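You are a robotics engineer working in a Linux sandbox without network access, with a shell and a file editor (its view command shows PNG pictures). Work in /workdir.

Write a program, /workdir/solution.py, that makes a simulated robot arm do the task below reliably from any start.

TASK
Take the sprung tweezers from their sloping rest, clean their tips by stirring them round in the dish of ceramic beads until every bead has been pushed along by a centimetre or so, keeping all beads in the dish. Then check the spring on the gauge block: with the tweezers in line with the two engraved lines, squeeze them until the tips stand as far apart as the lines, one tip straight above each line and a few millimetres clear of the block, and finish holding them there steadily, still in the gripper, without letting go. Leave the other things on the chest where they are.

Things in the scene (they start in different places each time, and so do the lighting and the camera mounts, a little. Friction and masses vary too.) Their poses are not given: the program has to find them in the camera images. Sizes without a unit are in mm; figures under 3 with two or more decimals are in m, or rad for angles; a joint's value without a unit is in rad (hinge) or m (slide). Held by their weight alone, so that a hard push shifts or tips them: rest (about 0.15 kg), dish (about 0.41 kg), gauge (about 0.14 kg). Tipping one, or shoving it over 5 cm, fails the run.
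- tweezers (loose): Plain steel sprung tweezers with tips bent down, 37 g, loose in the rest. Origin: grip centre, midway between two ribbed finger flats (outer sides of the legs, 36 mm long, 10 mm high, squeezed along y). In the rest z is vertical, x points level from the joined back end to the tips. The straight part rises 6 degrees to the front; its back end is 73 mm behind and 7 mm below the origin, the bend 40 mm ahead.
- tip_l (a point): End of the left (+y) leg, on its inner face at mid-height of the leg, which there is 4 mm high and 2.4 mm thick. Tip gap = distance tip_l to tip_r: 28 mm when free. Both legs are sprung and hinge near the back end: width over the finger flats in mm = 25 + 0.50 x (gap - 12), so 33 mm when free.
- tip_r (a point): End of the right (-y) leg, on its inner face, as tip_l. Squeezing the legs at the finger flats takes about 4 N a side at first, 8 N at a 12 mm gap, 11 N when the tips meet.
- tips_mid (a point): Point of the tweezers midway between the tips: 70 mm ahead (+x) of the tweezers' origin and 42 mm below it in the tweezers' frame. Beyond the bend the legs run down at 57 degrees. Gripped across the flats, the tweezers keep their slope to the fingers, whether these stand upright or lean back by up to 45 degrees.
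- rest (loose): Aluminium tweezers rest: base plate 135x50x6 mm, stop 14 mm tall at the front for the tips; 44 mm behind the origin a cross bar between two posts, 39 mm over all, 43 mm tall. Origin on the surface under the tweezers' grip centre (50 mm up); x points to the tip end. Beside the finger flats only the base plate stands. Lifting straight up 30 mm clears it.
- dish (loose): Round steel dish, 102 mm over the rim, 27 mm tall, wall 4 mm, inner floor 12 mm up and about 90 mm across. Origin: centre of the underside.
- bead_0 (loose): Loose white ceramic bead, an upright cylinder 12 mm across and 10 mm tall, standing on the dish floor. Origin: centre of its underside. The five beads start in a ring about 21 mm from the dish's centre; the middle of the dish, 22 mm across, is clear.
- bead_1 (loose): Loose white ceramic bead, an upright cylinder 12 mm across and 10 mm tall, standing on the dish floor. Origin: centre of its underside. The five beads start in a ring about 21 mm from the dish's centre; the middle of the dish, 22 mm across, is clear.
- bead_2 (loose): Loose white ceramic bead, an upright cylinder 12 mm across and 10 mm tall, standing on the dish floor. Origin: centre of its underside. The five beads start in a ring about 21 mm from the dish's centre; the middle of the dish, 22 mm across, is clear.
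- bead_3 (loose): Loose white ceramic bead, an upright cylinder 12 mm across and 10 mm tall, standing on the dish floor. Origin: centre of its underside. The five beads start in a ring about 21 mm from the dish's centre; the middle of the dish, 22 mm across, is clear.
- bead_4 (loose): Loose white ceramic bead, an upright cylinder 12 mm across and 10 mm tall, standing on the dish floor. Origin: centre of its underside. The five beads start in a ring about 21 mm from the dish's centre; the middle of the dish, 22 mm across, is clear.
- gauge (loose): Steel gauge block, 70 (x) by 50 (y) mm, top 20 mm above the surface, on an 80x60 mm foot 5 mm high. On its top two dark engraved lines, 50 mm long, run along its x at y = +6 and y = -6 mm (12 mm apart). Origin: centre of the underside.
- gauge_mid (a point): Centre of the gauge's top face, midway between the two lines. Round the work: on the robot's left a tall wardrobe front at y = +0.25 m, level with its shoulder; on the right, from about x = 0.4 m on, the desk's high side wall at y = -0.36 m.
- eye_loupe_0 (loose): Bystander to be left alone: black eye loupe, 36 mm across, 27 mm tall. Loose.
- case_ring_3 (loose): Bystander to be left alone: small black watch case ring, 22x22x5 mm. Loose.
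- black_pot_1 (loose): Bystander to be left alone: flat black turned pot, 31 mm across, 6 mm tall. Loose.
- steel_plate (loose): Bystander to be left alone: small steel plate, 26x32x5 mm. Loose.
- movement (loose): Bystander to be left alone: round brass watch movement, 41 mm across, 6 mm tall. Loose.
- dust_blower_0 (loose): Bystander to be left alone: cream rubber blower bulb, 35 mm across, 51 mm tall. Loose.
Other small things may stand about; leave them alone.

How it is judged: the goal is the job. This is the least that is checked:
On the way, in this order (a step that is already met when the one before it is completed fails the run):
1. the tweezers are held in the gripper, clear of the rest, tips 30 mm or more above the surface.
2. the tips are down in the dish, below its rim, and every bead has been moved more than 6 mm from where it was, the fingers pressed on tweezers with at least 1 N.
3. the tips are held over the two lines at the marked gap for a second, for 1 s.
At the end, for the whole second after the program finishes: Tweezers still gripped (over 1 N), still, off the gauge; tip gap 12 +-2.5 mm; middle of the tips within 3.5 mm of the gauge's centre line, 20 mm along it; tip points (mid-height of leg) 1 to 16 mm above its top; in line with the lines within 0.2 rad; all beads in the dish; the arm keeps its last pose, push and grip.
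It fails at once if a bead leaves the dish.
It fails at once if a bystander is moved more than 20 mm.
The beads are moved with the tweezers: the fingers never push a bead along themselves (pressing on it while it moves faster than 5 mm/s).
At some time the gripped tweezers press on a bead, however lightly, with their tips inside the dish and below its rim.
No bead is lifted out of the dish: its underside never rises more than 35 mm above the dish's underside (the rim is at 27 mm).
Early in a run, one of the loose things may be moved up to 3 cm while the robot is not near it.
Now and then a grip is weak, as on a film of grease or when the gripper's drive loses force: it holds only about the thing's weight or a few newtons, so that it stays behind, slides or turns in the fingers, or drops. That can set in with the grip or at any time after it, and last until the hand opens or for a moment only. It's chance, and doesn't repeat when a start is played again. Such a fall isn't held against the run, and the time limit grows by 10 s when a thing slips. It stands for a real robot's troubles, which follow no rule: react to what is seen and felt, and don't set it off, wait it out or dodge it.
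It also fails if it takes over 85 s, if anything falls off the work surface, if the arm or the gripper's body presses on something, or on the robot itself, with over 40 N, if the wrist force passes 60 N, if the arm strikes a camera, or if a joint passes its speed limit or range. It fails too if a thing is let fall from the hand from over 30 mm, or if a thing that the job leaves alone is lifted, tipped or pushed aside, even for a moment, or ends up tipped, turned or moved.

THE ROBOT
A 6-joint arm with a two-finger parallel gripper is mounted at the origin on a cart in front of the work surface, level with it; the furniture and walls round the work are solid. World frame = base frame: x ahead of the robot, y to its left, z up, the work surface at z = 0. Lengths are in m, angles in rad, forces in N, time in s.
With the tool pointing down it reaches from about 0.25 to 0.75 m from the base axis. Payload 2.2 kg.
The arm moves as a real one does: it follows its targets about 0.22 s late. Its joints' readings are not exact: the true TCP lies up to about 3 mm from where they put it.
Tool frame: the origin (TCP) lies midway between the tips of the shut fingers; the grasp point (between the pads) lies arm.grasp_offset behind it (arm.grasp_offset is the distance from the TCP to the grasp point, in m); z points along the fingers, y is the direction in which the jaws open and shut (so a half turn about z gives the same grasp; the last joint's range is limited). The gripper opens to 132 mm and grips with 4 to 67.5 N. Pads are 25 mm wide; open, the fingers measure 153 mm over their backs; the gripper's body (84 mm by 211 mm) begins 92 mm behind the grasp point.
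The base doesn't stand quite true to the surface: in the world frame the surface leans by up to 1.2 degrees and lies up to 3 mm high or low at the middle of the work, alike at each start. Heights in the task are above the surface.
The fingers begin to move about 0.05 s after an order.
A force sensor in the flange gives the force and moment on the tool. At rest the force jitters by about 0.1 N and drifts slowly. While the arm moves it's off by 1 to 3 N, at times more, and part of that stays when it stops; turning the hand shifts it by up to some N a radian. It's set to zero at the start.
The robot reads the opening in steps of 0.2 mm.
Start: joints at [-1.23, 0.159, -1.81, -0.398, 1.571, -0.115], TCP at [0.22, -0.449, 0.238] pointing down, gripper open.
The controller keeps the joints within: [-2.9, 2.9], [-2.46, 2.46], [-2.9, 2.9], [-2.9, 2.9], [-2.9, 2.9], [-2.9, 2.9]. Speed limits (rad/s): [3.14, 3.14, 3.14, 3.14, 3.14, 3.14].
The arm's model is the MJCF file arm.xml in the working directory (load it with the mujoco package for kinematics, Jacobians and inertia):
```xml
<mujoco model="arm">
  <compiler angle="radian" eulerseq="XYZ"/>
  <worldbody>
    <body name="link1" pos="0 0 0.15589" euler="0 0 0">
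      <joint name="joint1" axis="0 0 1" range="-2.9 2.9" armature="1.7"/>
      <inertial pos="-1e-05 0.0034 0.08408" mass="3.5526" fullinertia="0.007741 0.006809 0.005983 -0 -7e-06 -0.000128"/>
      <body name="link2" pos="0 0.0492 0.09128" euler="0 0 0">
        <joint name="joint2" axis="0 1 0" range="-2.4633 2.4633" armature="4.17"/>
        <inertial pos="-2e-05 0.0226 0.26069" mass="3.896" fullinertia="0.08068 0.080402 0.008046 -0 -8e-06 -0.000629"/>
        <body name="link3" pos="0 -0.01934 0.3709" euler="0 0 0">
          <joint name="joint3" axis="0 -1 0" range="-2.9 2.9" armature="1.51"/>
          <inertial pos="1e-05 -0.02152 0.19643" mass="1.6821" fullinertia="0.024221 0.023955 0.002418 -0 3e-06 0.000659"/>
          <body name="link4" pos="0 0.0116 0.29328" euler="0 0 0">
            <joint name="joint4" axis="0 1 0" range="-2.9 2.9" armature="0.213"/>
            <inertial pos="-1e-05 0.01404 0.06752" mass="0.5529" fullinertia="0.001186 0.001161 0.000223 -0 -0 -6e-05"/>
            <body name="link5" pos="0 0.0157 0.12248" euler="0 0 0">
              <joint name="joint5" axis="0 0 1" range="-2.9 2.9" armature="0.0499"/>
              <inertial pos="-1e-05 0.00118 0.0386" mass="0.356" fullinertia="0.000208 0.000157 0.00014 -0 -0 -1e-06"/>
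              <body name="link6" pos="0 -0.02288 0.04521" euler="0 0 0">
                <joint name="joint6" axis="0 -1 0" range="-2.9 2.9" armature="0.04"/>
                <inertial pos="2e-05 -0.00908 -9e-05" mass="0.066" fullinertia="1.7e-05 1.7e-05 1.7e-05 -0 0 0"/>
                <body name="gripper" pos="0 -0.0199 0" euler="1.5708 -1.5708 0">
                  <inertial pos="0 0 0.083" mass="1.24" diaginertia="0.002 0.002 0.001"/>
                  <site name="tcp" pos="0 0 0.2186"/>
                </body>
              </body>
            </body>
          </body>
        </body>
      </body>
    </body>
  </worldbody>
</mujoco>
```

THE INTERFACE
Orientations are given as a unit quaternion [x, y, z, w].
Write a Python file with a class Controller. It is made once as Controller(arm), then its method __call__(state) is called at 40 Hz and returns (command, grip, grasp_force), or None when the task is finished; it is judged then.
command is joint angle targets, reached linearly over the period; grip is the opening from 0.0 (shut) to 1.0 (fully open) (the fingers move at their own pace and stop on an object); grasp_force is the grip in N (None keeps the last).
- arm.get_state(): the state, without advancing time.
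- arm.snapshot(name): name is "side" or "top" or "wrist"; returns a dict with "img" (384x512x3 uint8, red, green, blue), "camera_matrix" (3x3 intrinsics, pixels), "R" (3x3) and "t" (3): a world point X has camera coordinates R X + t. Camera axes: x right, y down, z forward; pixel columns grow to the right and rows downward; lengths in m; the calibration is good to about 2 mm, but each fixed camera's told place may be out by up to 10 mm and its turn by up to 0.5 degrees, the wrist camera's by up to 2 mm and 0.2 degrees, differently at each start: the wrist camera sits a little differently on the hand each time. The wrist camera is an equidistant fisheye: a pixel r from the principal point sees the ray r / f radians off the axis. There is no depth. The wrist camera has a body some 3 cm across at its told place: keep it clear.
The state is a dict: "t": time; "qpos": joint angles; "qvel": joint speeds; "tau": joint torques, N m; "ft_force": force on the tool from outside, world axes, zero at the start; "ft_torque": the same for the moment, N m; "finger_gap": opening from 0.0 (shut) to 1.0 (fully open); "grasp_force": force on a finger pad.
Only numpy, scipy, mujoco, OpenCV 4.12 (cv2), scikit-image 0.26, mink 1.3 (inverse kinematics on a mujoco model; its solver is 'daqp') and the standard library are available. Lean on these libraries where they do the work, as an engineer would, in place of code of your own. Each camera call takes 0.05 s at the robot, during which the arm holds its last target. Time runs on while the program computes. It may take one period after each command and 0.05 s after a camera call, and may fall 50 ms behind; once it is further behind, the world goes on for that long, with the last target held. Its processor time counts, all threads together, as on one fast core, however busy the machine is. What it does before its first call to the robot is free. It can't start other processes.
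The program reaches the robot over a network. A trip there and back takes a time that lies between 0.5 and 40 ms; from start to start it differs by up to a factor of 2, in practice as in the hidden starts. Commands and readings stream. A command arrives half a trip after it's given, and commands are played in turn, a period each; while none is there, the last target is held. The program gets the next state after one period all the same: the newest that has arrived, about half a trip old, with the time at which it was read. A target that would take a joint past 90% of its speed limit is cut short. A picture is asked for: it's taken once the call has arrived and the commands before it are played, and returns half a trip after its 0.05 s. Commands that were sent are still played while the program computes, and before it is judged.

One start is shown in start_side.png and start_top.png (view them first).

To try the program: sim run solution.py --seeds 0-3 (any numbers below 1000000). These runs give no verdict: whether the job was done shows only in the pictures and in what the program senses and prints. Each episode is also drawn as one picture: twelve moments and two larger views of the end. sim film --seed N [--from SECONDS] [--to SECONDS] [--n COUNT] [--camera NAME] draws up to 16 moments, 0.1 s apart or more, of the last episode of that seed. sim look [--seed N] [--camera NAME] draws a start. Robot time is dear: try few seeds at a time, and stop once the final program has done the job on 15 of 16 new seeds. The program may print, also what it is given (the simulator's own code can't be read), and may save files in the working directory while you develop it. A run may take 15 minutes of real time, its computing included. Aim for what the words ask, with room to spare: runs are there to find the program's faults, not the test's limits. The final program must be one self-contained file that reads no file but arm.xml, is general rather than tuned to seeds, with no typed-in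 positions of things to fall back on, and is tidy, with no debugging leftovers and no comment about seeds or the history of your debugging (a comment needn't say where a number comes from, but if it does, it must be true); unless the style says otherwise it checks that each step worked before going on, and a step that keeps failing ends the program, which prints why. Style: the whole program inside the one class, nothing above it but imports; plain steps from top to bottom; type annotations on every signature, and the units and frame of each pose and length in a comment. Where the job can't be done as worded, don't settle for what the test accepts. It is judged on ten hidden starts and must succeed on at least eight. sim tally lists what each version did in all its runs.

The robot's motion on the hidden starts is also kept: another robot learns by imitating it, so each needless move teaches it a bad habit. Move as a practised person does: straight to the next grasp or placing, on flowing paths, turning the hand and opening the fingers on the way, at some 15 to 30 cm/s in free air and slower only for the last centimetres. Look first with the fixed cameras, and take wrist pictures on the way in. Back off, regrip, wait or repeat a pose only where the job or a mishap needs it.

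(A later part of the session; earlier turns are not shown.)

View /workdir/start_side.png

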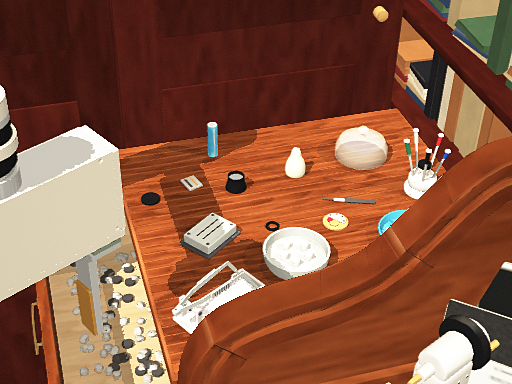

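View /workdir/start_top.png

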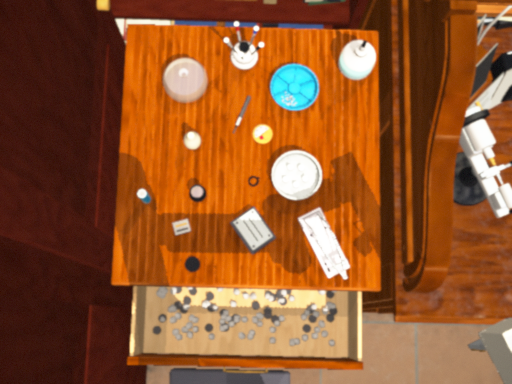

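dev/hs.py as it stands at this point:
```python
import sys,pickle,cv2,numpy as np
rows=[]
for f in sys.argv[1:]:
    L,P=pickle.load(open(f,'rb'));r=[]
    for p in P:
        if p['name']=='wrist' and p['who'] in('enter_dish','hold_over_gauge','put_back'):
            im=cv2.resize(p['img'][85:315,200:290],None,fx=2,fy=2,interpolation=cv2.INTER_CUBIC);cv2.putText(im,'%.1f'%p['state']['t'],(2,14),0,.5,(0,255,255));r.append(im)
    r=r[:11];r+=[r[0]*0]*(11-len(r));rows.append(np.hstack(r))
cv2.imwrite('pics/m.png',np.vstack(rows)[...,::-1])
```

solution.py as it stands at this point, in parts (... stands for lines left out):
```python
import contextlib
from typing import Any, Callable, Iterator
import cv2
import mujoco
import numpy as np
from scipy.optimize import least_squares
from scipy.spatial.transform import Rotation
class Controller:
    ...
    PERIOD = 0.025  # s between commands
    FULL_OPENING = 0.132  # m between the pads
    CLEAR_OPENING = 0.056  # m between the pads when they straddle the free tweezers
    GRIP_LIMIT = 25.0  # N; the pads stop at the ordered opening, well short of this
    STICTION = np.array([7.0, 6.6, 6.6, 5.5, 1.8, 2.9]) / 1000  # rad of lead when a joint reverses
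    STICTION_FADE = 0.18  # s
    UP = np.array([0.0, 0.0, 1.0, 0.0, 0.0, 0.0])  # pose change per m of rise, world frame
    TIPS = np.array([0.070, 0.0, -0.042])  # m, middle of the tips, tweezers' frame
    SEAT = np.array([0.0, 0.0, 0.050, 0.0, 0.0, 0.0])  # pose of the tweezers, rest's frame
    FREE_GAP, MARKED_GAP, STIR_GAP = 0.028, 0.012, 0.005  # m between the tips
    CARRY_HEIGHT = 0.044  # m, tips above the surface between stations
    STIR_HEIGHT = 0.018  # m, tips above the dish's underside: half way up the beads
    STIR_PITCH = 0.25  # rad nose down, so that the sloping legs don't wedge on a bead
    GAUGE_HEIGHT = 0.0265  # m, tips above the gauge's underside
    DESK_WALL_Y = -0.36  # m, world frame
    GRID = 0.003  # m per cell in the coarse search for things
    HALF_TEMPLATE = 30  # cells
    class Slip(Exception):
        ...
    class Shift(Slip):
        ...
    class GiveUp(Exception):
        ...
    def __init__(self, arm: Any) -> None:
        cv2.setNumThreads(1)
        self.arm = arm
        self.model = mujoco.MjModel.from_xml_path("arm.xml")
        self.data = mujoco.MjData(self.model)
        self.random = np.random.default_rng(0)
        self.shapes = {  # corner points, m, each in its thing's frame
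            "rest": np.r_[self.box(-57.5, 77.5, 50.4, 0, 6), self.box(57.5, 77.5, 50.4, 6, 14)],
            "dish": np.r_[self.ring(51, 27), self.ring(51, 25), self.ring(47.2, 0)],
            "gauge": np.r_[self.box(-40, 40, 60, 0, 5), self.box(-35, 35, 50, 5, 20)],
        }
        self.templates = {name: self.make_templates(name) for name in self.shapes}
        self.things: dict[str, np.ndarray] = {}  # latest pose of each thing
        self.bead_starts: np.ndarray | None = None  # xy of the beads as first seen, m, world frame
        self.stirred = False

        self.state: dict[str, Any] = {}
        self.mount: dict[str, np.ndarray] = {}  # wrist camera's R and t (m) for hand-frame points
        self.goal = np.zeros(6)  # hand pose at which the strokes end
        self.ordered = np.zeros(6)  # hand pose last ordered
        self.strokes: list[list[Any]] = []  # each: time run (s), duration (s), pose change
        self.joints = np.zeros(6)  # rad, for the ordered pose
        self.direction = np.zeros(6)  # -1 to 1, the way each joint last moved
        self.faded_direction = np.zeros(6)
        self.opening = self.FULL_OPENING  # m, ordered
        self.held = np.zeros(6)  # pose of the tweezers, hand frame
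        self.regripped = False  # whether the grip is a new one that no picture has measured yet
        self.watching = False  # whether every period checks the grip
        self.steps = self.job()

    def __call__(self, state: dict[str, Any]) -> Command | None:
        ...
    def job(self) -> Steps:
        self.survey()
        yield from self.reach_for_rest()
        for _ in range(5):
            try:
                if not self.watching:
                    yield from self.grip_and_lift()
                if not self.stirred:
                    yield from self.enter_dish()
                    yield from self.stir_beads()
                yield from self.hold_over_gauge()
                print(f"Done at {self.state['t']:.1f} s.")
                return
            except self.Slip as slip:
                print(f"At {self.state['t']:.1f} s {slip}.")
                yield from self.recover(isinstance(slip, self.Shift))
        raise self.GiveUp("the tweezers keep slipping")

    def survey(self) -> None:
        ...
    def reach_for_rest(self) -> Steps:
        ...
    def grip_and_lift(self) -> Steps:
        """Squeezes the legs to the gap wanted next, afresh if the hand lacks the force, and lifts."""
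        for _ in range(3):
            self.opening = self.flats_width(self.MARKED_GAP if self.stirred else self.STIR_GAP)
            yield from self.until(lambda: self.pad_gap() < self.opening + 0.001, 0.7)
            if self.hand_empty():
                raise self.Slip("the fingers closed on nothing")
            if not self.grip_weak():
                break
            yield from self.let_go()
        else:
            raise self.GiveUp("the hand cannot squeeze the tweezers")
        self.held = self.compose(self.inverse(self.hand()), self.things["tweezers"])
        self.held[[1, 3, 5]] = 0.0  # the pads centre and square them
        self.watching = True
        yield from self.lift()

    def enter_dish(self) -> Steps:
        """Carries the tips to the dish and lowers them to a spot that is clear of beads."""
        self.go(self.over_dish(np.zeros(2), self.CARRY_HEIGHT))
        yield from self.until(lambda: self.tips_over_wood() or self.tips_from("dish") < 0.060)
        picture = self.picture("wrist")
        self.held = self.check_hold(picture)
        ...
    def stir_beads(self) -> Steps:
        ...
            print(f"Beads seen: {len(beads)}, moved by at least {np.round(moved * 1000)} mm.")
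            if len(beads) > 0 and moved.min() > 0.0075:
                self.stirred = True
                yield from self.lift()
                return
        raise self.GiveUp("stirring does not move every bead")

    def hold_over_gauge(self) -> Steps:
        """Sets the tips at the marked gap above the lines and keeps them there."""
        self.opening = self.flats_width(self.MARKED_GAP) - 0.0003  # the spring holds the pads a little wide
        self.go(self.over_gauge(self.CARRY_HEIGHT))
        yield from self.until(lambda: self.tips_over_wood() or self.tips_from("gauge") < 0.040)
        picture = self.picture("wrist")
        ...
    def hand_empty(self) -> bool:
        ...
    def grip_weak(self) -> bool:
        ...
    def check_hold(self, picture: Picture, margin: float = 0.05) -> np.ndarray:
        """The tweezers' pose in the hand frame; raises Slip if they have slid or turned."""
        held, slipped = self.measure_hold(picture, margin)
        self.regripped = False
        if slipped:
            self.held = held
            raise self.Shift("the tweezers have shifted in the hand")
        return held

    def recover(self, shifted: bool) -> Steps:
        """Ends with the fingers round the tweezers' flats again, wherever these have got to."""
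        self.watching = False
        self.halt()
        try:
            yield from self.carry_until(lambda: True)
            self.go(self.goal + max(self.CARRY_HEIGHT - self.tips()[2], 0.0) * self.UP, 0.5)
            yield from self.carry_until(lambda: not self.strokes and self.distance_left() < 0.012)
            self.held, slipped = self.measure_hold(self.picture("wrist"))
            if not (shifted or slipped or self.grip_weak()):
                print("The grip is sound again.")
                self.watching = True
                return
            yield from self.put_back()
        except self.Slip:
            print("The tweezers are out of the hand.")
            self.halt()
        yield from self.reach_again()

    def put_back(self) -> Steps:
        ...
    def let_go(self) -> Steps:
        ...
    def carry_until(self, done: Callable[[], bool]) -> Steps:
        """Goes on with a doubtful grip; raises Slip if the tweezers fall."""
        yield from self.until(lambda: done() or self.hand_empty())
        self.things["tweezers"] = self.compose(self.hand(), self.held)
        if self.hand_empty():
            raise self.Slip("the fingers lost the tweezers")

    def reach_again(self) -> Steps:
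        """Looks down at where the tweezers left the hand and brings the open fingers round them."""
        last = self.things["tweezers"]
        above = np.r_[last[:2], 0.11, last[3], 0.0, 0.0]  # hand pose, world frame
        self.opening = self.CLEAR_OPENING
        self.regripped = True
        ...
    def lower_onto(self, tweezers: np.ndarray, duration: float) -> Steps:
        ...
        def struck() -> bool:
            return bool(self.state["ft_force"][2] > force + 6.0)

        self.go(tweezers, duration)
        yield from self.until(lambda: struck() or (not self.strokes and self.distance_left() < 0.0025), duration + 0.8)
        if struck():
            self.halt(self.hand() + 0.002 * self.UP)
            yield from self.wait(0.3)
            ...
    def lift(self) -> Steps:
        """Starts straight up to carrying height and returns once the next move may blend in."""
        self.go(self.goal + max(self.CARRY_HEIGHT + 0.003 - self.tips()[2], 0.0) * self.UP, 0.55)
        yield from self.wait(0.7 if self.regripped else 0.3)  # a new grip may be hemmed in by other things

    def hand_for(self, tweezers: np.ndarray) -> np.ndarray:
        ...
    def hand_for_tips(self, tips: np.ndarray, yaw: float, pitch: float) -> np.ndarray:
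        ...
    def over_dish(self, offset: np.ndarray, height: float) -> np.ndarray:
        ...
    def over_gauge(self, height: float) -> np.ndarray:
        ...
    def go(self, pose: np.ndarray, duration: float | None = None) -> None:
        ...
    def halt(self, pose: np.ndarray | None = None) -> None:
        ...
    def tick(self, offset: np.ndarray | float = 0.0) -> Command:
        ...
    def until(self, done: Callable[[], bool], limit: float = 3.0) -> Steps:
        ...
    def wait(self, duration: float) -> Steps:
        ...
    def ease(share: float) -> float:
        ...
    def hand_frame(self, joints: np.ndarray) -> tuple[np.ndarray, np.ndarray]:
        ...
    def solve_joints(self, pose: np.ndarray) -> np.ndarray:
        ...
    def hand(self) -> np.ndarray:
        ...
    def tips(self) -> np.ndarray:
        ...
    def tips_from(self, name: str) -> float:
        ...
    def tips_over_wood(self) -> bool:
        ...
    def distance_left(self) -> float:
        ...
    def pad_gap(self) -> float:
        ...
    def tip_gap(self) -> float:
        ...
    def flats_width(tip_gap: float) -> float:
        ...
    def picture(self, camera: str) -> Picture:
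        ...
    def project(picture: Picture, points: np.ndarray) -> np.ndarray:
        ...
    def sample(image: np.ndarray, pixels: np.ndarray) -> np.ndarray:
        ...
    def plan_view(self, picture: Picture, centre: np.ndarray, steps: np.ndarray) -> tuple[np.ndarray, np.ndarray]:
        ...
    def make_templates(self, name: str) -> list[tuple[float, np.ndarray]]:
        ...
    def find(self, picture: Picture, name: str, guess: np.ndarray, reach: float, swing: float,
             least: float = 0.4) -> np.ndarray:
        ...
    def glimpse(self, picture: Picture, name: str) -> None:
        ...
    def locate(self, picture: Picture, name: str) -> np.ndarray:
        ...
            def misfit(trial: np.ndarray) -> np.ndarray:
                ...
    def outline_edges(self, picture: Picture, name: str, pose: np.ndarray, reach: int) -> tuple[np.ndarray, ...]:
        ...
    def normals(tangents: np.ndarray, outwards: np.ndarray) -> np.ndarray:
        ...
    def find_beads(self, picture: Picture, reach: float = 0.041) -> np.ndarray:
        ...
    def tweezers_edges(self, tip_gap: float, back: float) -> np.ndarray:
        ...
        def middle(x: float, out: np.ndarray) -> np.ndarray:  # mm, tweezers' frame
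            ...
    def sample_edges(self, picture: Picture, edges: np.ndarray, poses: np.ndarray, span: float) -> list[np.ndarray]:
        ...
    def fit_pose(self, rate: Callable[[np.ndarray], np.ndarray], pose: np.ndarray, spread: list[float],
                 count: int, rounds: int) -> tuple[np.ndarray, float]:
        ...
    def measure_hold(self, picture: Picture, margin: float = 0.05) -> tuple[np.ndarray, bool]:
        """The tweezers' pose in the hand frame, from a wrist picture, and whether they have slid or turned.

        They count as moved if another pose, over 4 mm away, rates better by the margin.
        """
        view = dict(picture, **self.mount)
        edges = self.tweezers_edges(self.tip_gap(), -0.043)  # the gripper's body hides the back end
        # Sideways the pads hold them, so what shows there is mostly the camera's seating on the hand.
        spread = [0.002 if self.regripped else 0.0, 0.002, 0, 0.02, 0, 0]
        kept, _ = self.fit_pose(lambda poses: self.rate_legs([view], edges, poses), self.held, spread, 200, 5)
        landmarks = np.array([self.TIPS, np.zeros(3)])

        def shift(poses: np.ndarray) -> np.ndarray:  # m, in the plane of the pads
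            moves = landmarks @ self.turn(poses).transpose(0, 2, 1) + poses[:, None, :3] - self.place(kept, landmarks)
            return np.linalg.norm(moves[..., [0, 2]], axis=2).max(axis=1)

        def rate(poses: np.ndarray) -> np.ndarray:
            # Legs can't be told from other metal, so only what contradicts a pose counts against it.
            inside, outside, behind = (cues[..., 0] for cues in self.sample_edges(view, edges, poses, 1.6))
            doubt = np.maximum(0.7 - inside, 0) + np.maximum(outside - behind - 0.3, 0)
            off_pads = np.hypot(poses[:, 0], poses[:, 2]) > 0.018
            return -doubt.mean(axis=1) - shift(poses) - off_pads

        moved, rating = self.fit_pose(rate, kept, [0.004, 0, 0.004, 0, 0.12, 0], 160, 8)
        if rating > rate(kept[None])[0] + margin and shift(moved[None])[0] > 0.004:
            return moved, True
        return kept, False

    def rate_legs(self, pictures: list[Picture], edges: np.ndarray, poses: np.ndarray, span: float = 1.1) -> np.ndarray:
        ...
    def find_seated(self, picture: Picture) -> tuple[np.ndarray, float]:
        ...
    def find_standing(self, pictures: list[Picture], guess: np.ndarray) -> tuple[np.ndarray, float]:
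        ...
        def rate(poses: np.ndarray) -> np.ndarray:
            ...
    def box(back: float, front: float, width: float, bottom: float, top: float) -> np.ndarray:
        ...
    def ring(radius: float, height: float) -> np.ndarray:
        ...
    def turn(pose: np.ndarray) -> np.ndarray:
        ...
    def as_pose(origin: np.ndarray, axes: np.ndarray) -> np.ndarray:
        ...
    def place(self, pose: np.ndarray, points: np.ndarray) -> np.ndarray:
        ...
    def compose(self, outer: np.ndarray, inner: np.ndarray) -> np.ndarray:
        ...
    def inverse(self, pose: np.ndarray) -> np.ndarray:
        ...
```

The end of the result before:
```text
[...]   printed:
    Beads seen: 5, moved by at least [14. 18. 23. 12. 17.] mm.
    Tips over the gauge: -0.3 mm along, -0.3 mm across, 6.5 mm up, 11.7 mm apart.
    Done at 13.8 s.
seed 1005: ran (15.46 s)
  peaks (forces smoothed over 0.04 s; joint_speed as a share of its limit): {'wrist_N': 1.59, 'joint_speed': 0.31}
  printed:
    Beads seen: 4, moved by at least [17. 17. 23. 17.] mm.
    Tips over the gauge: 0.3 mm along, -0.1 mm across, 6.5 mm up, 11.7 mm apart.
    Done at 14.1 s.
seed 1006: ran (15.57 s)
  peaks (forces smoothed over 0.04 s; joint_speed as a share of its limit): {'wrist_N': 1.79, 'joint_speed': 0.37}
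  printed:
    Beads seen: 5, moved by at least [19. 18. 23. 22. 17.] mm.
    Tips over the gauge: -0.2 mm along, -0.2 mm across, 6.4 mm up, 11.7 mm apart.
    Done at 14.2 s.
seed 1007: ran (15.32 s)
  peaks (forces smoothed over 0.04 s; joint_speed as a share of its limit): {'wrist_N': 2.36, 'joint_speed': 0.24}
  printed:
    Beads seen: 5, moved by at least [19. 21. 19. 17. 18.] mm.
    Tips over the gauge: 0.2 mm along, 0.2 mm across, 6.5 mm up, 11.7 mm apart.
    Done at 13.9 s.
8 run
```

```bash
cd /workdir; sim film --seed 1001 --from 11 --to 14.2 --n 6 --camera wrist; ls -t pics | head -12; sim run dev/run.py --seeds 1001 | grep -v glimpse;  python dev/hs.py $(ls -t data/r_* | head -1); cp pics/film_*_1005.png pics/m2.png
```

View /workdir/pics/m.png

View /workdir/pics/m2.png

```text
picture: /workdir/pics/part_1_1001.png
part_1_1001.png
film_41_1007.png
film_41_1006.png
film_41_1005.png
film_41_1004.png
film_41_1003.png
film_41_1002.png
film_41_1001.png
film_41_1000.png
film_33_35.png
film_33_32.png
film_33_4.png
seed 1001: ran (25.39 s)
  peaks (forces smoothed over 0.04 s; joint_speed as a share of its limit): {'wrist_N': 3.5, 'joint_speed': 0.34}
  printed:
    2.29 rest [ 467.8 -206.7    0.   676.7]
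    4.34 hold [ 69.9  -4.1 -42.6] [-0.1 -0.6  0.4] 0.32 | [ 67.2  -4.1 -42.2] [-2.8 -0.2 -0.5] -0.02 | False True 10.42
    4.64 dish [ 612.5 -164.7    0.5   -1.7]
    Beads seen: 5, moved by at least [19. 14. 21. 19. 24.] mm.
    11.21 hold [ 69.9  -3.6 -42.6] [-0.1 -0.6  0.4] 0.29 | [ 67.4  -3.6 -42.7] [-2.6 -0.7  0.1] -0.01 | False True 7.68
    11.91 gauge [493.3 -37.7  -2.3 734.1]
    13.86 hold [ 69.9  -3.  -42.6] [-0.1 -0.6  0.4] 0.30 | [ 69.3  -3.  -38.1] [ -1.8   2.1 -25.8] -0.02 | True False 7.68
    At 13.9 s the tweezers have shifted in the hand.
    14.43 hold [ 69.3  -3.2 -38.1] [ -1.8   2.1 -25.8] 0.46 | [ 69.9  -3.2 -37.7] [ -1.9   1.1 -44.3] -0.02 | False False 7.68
    15.17 hold [ 69.3  -3.5 -38.1] [ -1.8   2.1 -25.8] 0.61 | [ 68.2  -3.5 -39.8] [ -2.4   1.1 -14.9] -0.02 | False True 7.68
    seated [-5.  -1.  50.  10.6  0.   0. ] 0.4
    21.48 hold [ 69.8  -3.5 -42.6] [-0.2 -0.5  0.6] 0.54 | [ 69.4  -3.5 -42.7] [ 0.4  0.8 21.7] -0.13 | False True 8.01
    22.06 gauge [493.3 -37.6  -2.2 734.4]
    24.01 hold [ 69.8  -3.5 -42.6] [-0.2 -0.5  0.6] 0.52 | [ 71.   -3.6 -40.9] [  0.   -0.6 -23.2] -0.02 | False False 8.01
    24.01 gauge [493.5 -37.8  -2.1 734.4]
    Tips over the gauge: 0.0 mm along, 0.3 mm across, 6.4 mm up, 11.7 mm apart.
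    Done at 24.0 s.
    /workdir/data/r_22554666_911.pkl
seed 1001 drawn, picture: /workdir/pics/film_42_1001.png
1 run
```

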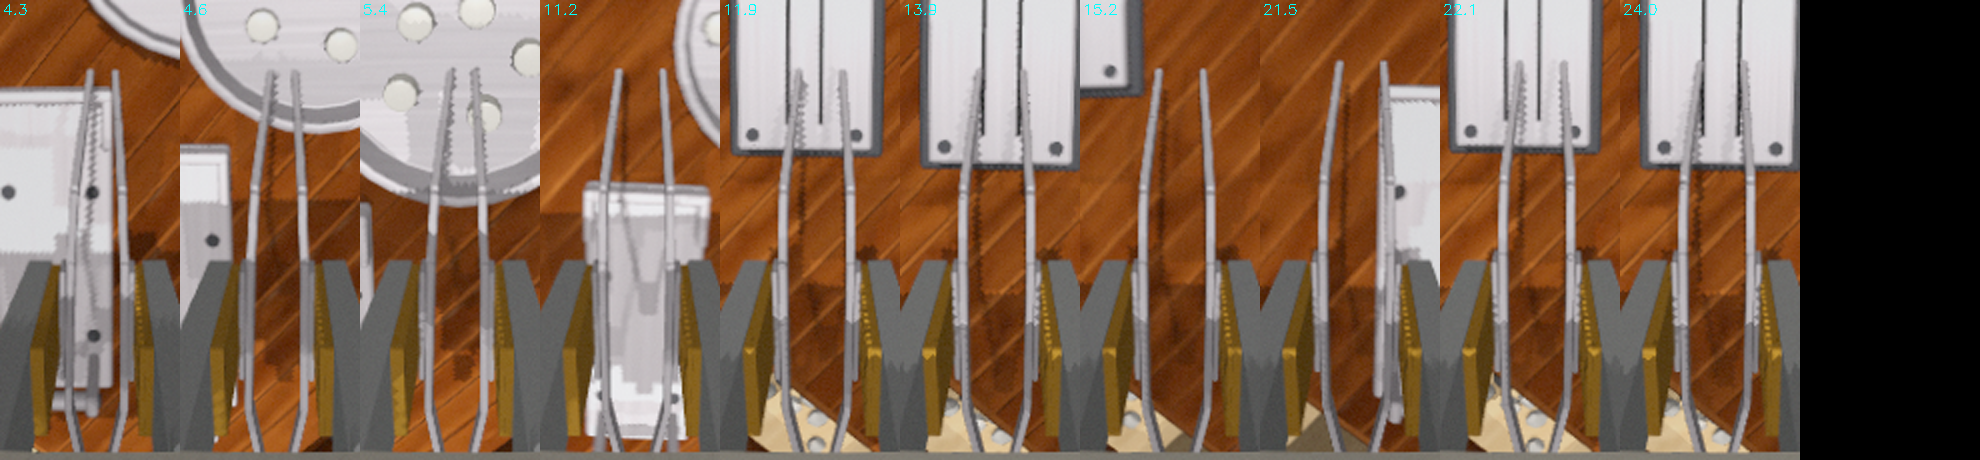

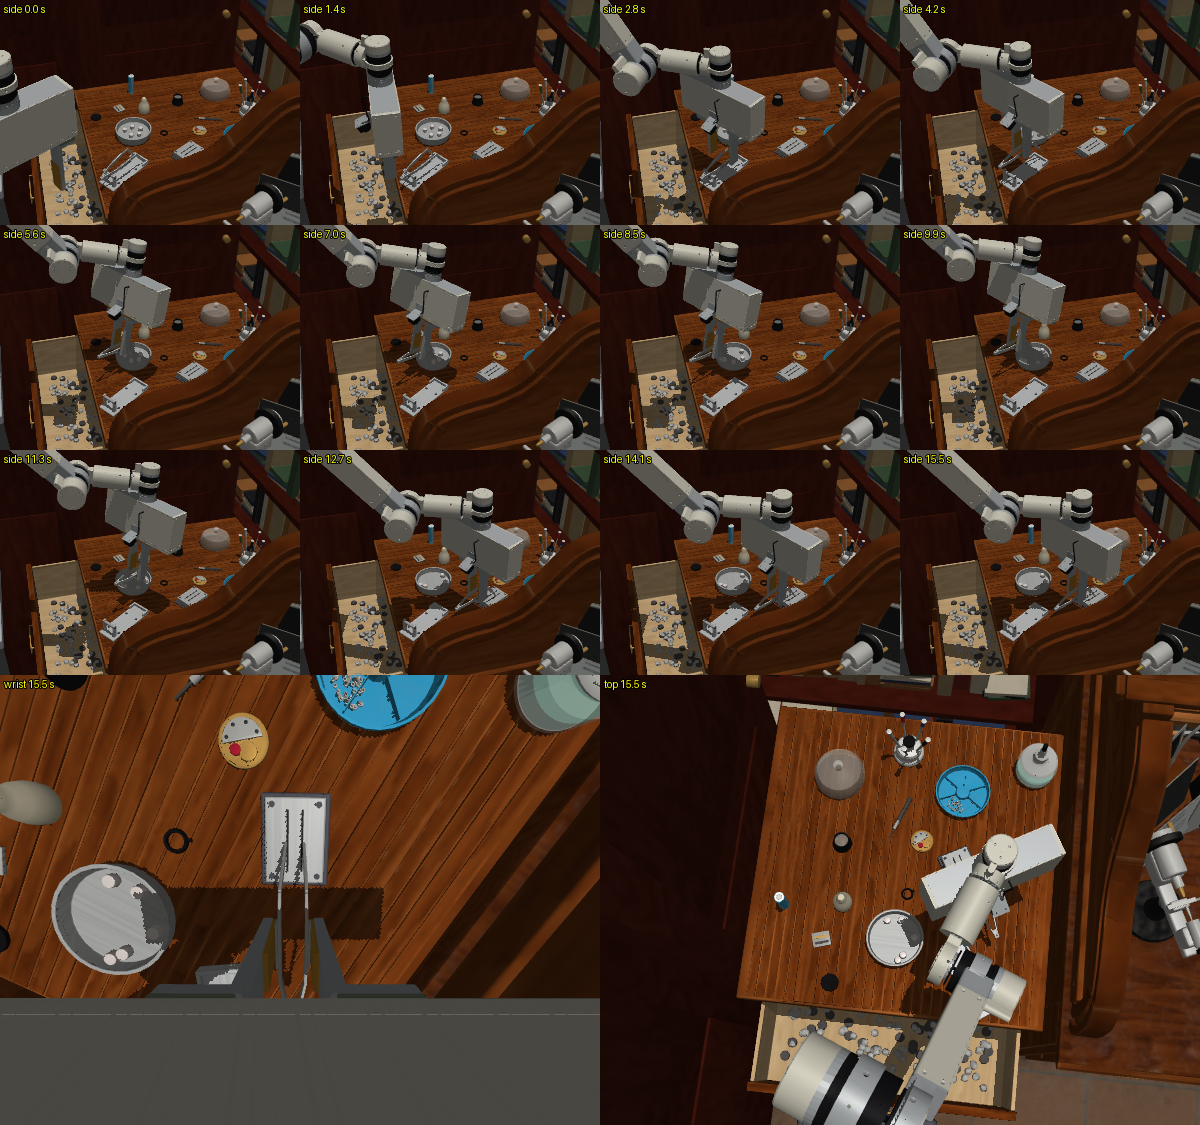

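```bash
cd /workdir; python - <<'E'
s=open('solution.py').read()
def rep(a,b):
    global s
    assert s.count(a)==1,a
    s=s.replace(a,b)
rep("""        self.regripped = False  # whether the grip is a new one that no picture has measured yet
""","""        self.measured = False  # whether a picture has measured the present grip
        self.regripped = False  # whether the present grip follows a mishap
""")
rep("""        self.regripped = False
        if slipped""","""        self.measured = True
        if slipped""")
rep("""        self.watching = True
        yield from self.lift()""","""        self.measured = False
        self.watching = True
        yield from self.lift()
        if self.regripped:  # other things may hem them in, so rise clear before moving aside
            yield from self.wait(0.4)""")
rep("""self.wait(0.7 if self.regripped else 0.3)  # a new grip may be hemmed in by other things""","self.wait(0.3)")
rep("""        spread = [0.002 if self.regripped else 0.0, 0.002""","""        # Lengthwise they lay loose until gripped, so the first picture settles that too.
        spread = [0.0 if self.measured else 0.002, 0.002""")
rep("spread, 200, 5)","spread, 200, 6)")
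open('solution.py','w').write(s)
E
cat > dev/th2.py <<'E'
import sys,pickle,numpy as np,types
sys.path.insert(0,'.');import solution
class C(solution.Controller):
    def fit_pose(s,rate,pose,*a):
        r=super().fit_pose(rate,pose,*a);s.fits.append(r+(r[1]-rate(pose[None])[0],));return r
c=C(types.SimpleNamespace(grasp_offset=.0115))
for f in sys.argv[1:]:
    L,P=pickle.load(open(f,'rb'));e=[p for p in P if p['who']=='enter_dish'][:1];g=[p for p in P if p['who']=='hold_over_gauge'][:3]
    if any(p['who']=='reach_again' and p['state']['t']<10 for p in P) or not e: continue
    c.held=e[0]['held'].copy();c.measured=False;out=''
    for p in e+g[:1]+g[2:3]:
        if p is not e[0] and abs(p['held'][0]-e[0]['held'][0])>3e-4: break
        c.state=p['state'];c.mount=p['mount'];c.fits=[];c.held,r=c.measure_hold(p);c.measured=True;k=c.place(c.fits[0][0],c.TIPS)*1000
        out+=' | %s x%5.1f y%5.1f g %.3f d %4.1f'%('*' if r else ' ',k[0],k[1],c.fits[1][2],np.linalg.norm(c.place(c.fits[1][0],c.TIPS)*1000-k))
    print(f[-16:],out)
E
OMP_NUM_THREADS=1 python dev/th2.py data/r_* data/old/r_*
```

```text
22322961_646.pkl  |   x 69.0 y -2.0 g 0.001 d  0.5 |   x 69.0 y -1.4 g 0.066 d  2.4 |   x 69.0 y -1.7 g 0.034 d  5.0
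22327292_558.pkl  |   x 69.2 y -2.4 g 0.005 d  1.6 |   x 69.2 y -2.0 g 0.006 d  2.7 |   x 69.2 y -1.9 g 0.014 d  8.1
22341737_583.pkl  |   x 69.6 y -2.1 g 0.001 d  0.7 |   x 69.6 y -1.7 g 0.008 d  3.4
22413658_559.pkl  |   x 69.2 y -2.9 g 0.003 d  0.9 |   x 69.2 y -2.0 g -0.000 d  0.1 |   x 69.2 y -2.0 g 0.012 d  1.5
22414599_672.pkl  |   x 69.8 y -3.2 g 0.020 d  0.4 |   x 69.8 y -2.6 g 0.002 d  0.3 |   x 69.8 y -2.4 g 0.006 d  3.0
22428157_882.pkl  |   x 69.1 y -2.3 g 0.001 d  0.6 |   x 69.1 y -1.9 g 0.001 d  0.9 |   x 69.2 y -1.5 g 0.046 d  0.7
22554666_911.pkl  |   x 67.0 y -4.1 g 0.000 d  0.2 |   x 67.0 y -3.4 g 0.004 d  0.4 |   x 67.0 y -3.2 g 0.001 d  0.3
21777389_537.pkl  |   x 69.2 y -4.6 g 0.000 d  0.2 |   x 69.2 y -3.9 g 0.001 d  0.8 |   x 69.2 y -3.5 g 0.003 d  0.7
21778741_711.pkl  |   x 69.6 y -2.1 g -0.000 d  0.1 |   x 69.6 y -1.7 g 0.002 d  0.6 |   x 69.6 y -1.6 g 0.001 d  1.3
21783160_905.pkl  |   x 67.7 y -0.5 g 0.000 d  0.3
21786021_815.pkl  |   x 69.0 y -4.0 g 0.004 d  0.3 |   x 69.0 y -3.4 g -0.000 d  0.0 |   x 69.0 y -3.2 g 0.008 d  3.1
22011123_382.pkl  |   x 69.7 y -3.0 g 0.006 d  0.3
22015873_602.pkl  |   x 69.3 y -3.3 g -0.000 d  0.4 |   x 69.3 y -2.5 g 0.003 d  0.1
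22019962_858.pkl  |   x 70.2 y -3.0 g 0.000 d  0.3
2027179_1034.pkl  | * x 70.1 y -4.7 g 0.107 d 20.9
22140646_753.pkl  |   x 68.9 y -2.7 g 0.003 d  1.4
22140898_762.pkl  |   x 69.2 y -2.2 g 0.022 d  1.8
22145958_973.pkl  |   x 68.2 y -2.3 g 0.001 d  0.5 |   x 68.2 y -2.0 g 0.002 d  1.9 |   x 68.2 y -2.0 g 0.003 d  4.3
22156583_597.pkl  |   x 69.8 y -3.0 g -0.000 d  0.0 |   x 69.8 y -2.5 g 0.001 d  0.2 |   x 69.8 y -2.6 g 0.010 d  5.5
22158128_564.pkl  |   x 69.3 y -2.0 g 0.000 d  0.2 |   x 69.3 y -1.4 g 0.011 d  1.8 |   x 69.3 y -1.3 g 0.014 d  2.2
22162486_612.pkl  |   x 69.1 y -4.0 g 0.001 d  0.4 |   x 69.1 y -3.5 g 0.003 d  0.6 |   x 69.1 y -3.0 g 0.002 d  3.5
22170669_595.pkl  |   x 69.0 y -2.0 g 0.002 d  0.6 |   x 69.0 y -1.5 g 0.001 d  0.3 |   x 69.0 y -1.7 g 0.025 d  5.7
```

```bash
cd /workdir; sim run solution.py --seeds 2000-2007 | grep -v "drawn\|printed" | sed 's/peaks (.*limit)://'
```

```bash
cd /workdir; sim run solution.py --seeds 2008-2015 | grep -v "drawn\|printed" | sed 's/peaks (.*limit)://'; sim tally | tail -8
```

```text
seed 2000: ran (15.32 s)
   {'wrist_N': 1.88, 'joint_speed': 0.25}
    Beads seen: 5, moved by at least [24. 17. 14. 19. 35.] mm.
    Tips over the gauge: 0.2 mm along, 0.1 mm across, 6.6 mm up, 11.7 mm apart.
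    Done at 13.9 s.
seed 2001: ran (15.59 s)
   {'wrist_N': 1.97, 'joint_speed': 0.34}
    Beads seen: 5, moved by at least [15. 19. 23. 16. 11.] mm.
    Tips over the gauge: -0.1 mm along, 0.2 mm across, 6.5 mm up, 11.7 mm apart.
    Done at 14.2 s.
seed 2002: ran (15.72 s)
   {'wrist_N': 2.03, 'joint_speed': 0.4}
    Beads seen: 5, moved by at least [17. 17. 24. 17. 16.] mm.
    Tips over the gauge: -0.1 mm along, -0.1 mm across, 6.6 mm up, 11.7 mm apart.
    Done at 14.3 s.
seed 2003: ran (15.25 s)
   {'wrist_N': 1.74, 'joint_speed': 0.32}
    Beads seen: 5, moved by at least [19. 16. 11. 19. 16.] mm.
    Tips over the gauge: -0.3 mm along, -0.1 mm across, 6.5 mm up, 11.7 mm apart.
    Done at 13.9 s.
seed 2004: ran (15.14 s)
   {'wrist_N': 1.82, 'joint_speed': 0.34}
    Beads seen: 5, moved by at least [17. 23. 22. 19. 16.] mm.
    Tips over the gauge: -0.1 mm along, -0.0 mm across, 6.8 mm up, 11.7 mm apart.
    Done at 13.8 s.
seed 2005: ran (15.97 s)
   {'wrist_N': 1.75, 'joint_speed': 0.31}
    Beads seen: 5, moved by at least [19. 20. 18. 26. 15.] mm.
    Tips over the gauge: -0.2 mm along, -0.3 mm across, 6.6 mm up, 11.7 mm apart.
    Done at 14.6 s.
seed 2006: ran (15.49 s)
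   {'wrist_N': 1.57, 'joint_speed': 0.25}
    Beads seen: 5, moved by at least [18. 16. 17. 19. 20.] mm.
    Tips over the gauge: -0.2 mm along, -0.1 mm across, 6.7 mm up, 11.7 mm apart.
    Done at 14.1 s.
seed 2007: ran (15.91 s)
   {'wrist_N': 1.75, 'joint_speed': 0.28}
    Beads seen: 5, moved by at least [21. 20. 15. 13. 22.] mm.
    Tips over the gauge: 0.2 mm along, 0.0 mm across, 6.8 mm up, 11.7 mm apart.
    Done at 14.5 s.
8 run
```

```text
seed 2008: ran (15.17 s)
   {'wrist_N': 1.98, 'joint_speed': 0.36}
    Beads seen: 5, moved by at least [14. 16. 19. 21. 16.] mm.
    Tips over the gauge: -0.1 mm along, -0.1 mm across, 6.5 mm up, 11.7 mm apart.
    Done at 13.8 s.
seed 2009: ran (15.52 s)
   {'wrist_N': 1.89, 'joint_speed': 0.39}
    Beads seen: 5, moved by at least [13. 16. 21. 22. 17.] mm.
    Tips over the gauge: -0.0 mm along, -0.0 mm across, 6.5 mm up, 11.7 mm apart.
    Done at 14.1 s.
seed 2010: ran (15.17 s)
   {'wrist_N': 1.97, 'joint_speed': 0.23}
    Beads seen: 5, moved by at least [19. 13. 17. 17. 14.] mm.
    Tips over the gauge: 0.2 mm along, -0.0 mm across, 6.3 mm up, 11.7 mm apart.
    Done at 13.8 s.
seed 2011: ran (15.02 s)
   {'wrist_N': 2.24, 'joint_speed': 0.23}
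    Beads seen: 5, moved by at least [18. 14. 26. 26. 19.] mm.
    Tips over the gauge: 0.3 mm along, -0.4 mm across, 6.7 mm up, 11.7 mm apart.
    Done at 13.6 s.
seed 2012: ran (15.29 s)
   {'wrist_N': 1.96, 'joint_speed': 0.31}
    Beads seen: 5, moved by at least [19. 23. 19. 21. 17.] mm.
    Tips over the gauge: -0.0 mm along, 0.5 mm across, 6.6 mm up, 11.7 mm apart.
    Done at 13.9 s.
seed 2013: ran (15.47 s)
   {'wrist_N': 1.73, 'joint_speed': 0.38}
    Beads seen: 5, moved by at least [24. 22. 25. 20. 15.] mm.
    Tips over the gauge: 0.2 mm along, 0.2 mm across, 6.6 mm up, 11.7 mm apart.
    Done at 14.1 s.
seed 2014: ran (15.37 s)
   {'wrist_N': 1.94, 'joint_speed': 0.26}
    Beads seen: 5, moved by at least [17. 18. 22. 13. 20.] mm.
    Tips over the gauge: -0.7 mm along, -0.7 mm across, 6.7 mm up, 11.7 mm apart.
    Done at 14.0 s.
seed 2015: ran (15.14 s)
   {'wrist_N': 1.88, 'joint_speed': 0.33}
    Beads seen: 5, moved by at least [20. 12. 18. 18. 13.] mm.
    Tips over the gauge: 0.0 mm along, 0.1 mm across, 6.7 mm up, 11.7 mm apart.
    Done at 13.8 s.
8 run
version 4, dev/ff.py: 1 runs, on seeds 6; peak wrist force 1 N, highest fall 0 mm, largest shift of a thing to be left alone 0 mm
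version 5, dev/run.py: 4 runs, on seeds 10-13; peak wrist force 12 N, highest fall 0 mm, largest shift of a thing to be left alone 0 mm
version 6, dev/mis.py: 4 runs, on seeds 20-23; peak wrist force 49 N, highest fall 77 mm, largest shift of a thing to be left alone 0 mm
version 7, dev/runp.py: 8 runs, on seeds 30-37; peak wrist force 12 N, highest fall 0 mm, largest shift of a thing to be left alone 0 mm
version 8, dev/mis.py: 8 runs, on seeds 4,12-13,32-33,35-37; peak wrist force 11 N, highest fall 74 mm, largest shift of a thing to be left alone 0 mm
version 9, solution.py: 8 runs, on seeds 1000-1007; peak wrist force 4 N, highest fall 0 mm, largest shift of a thing to be left alone 0 mm
version 10, dev/run.py: 1 runs, on seeds 1001; peak wrist force 4 N, highest fall 0 mm, largest shift of a thing to be left alone 0 mm
version 11, solution.py as it stands: 16 runs, on seeds 2000-2015; peak wrist force 2 N, highest fall 0 mm, largest shift of a thing to be left alone 0 mm
```

```bash
cd /workdir; python - <<'E'
import cv2,glob,numpy as np
A=[];B=[]
for s in range(2000,2016):
    im=cv2.imread(glob.glob(f'pics/film_*_{s}.png')[0])
    A.append(cv2.resize(im[675:975,0:600],(480,240),interpolation=cv2.INTER_AREA));B.append(cv2.resize(im[790:900,255:335],None,fx=3,fy=3,interpolation=cv2.INTER_CUBIC))
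cv2.imwrite('pics/m.png',np.vstack([np.hstack(A[i:i+4]) for i in range(0,16,4)]+[np.hstack(B[i:i+8]) for i in (0,8)]))
E
awk 'length>120' solution.py; grep -n -i "seed\|debug\|self.kept" solution.py; wc -l solution.py
```

View /workdir/pics/m.png

```text
791 solution.py
```

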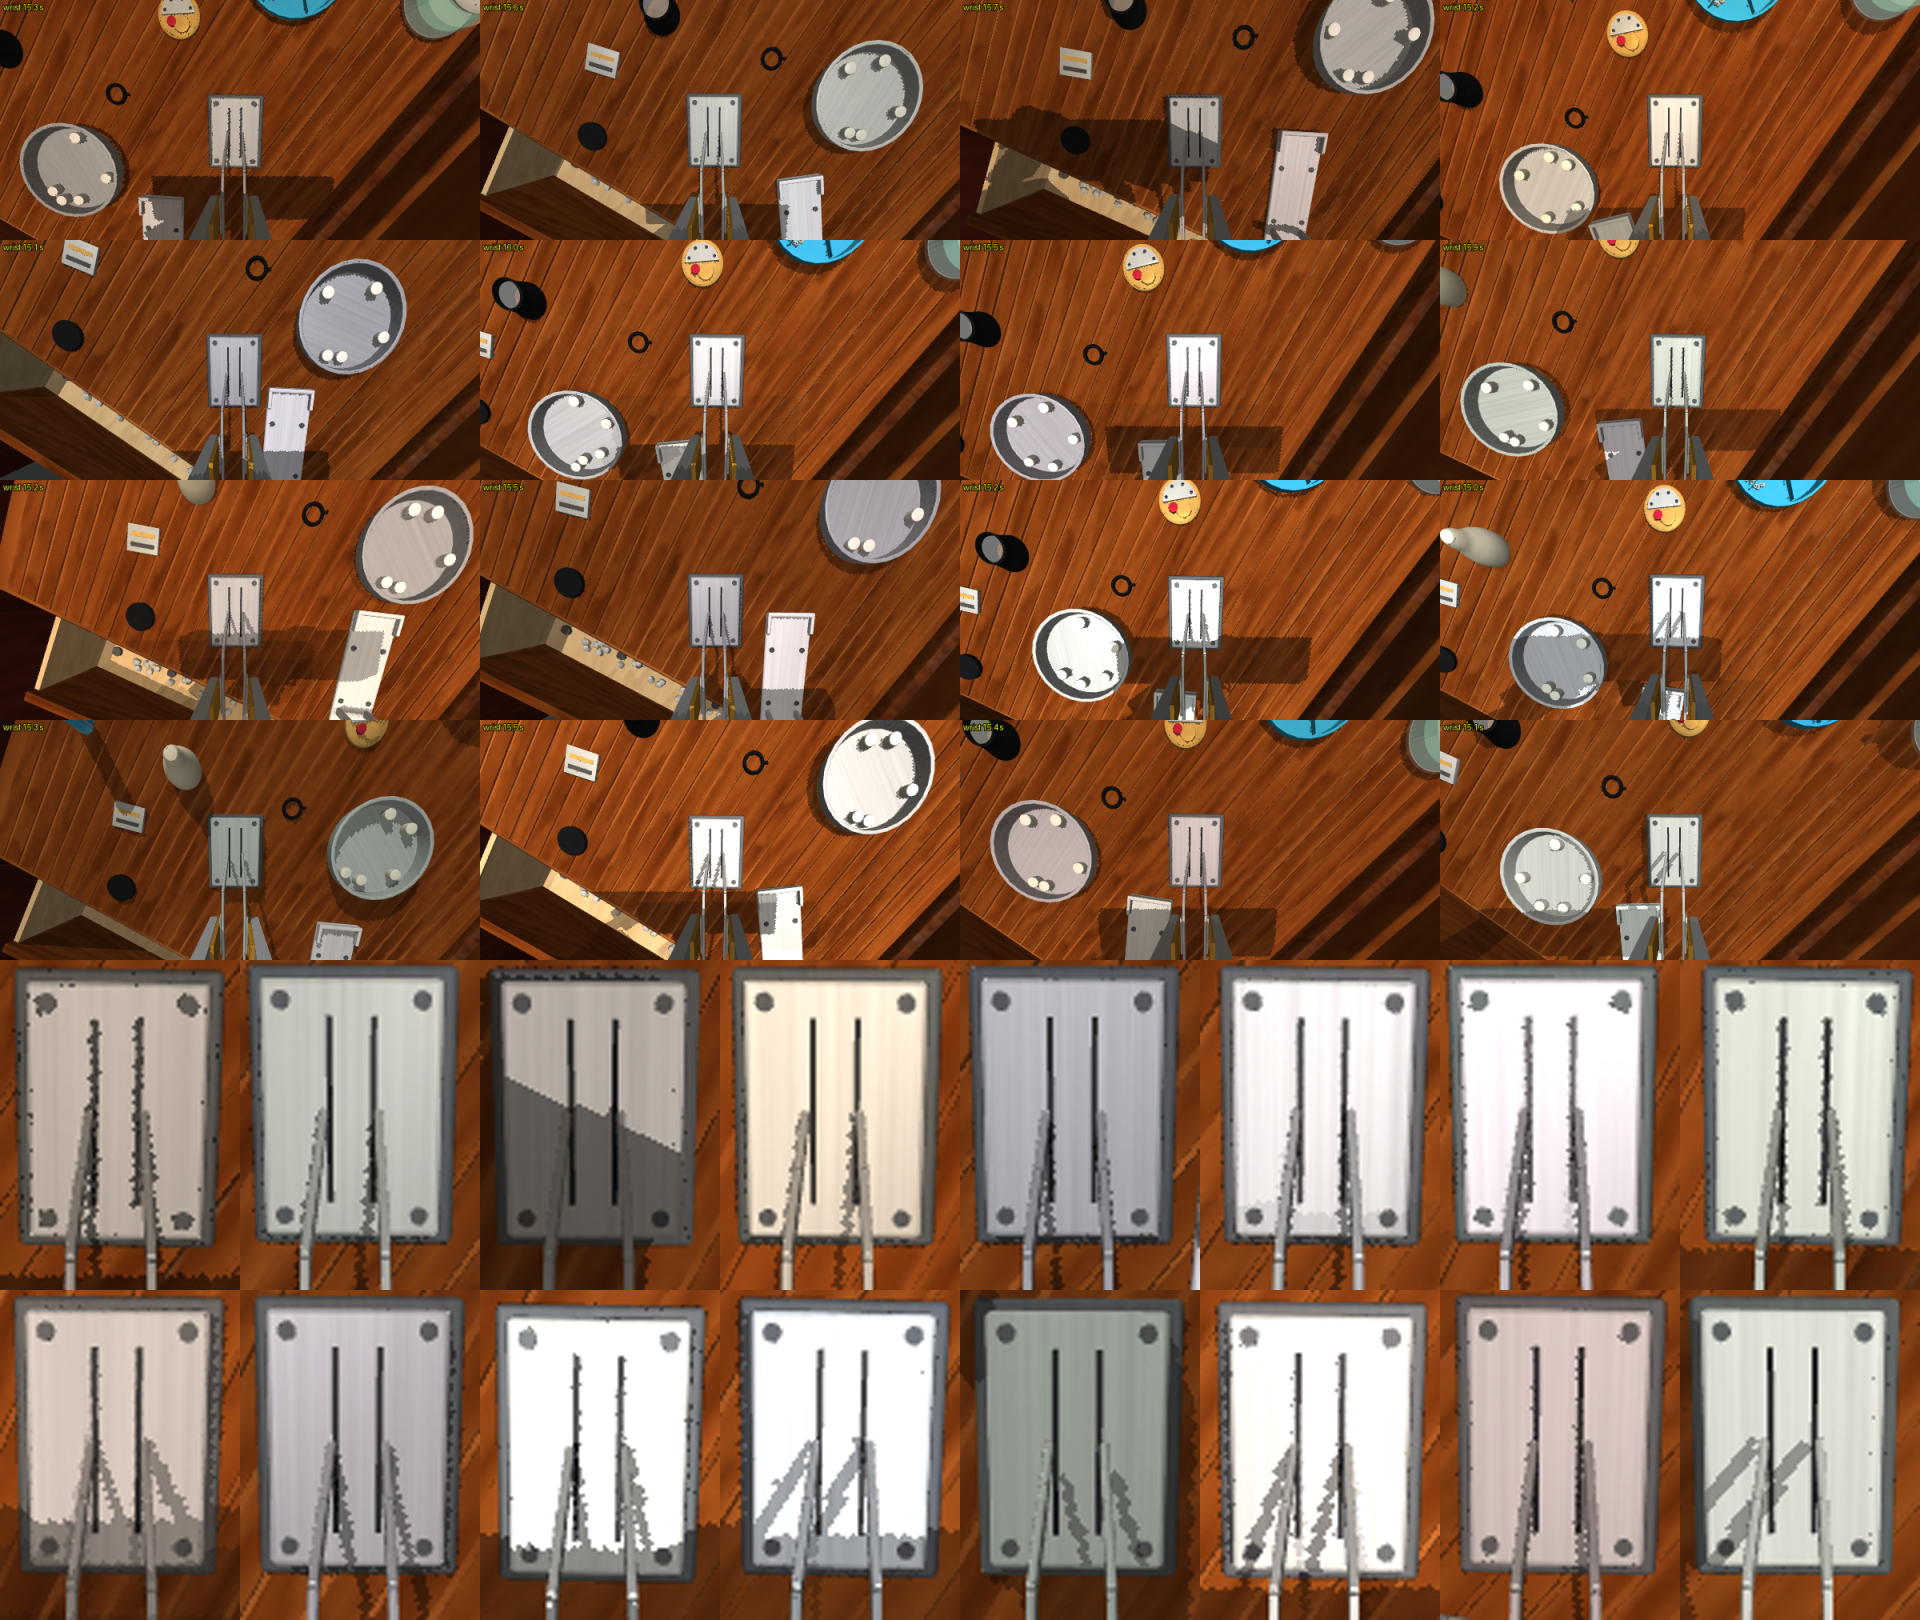

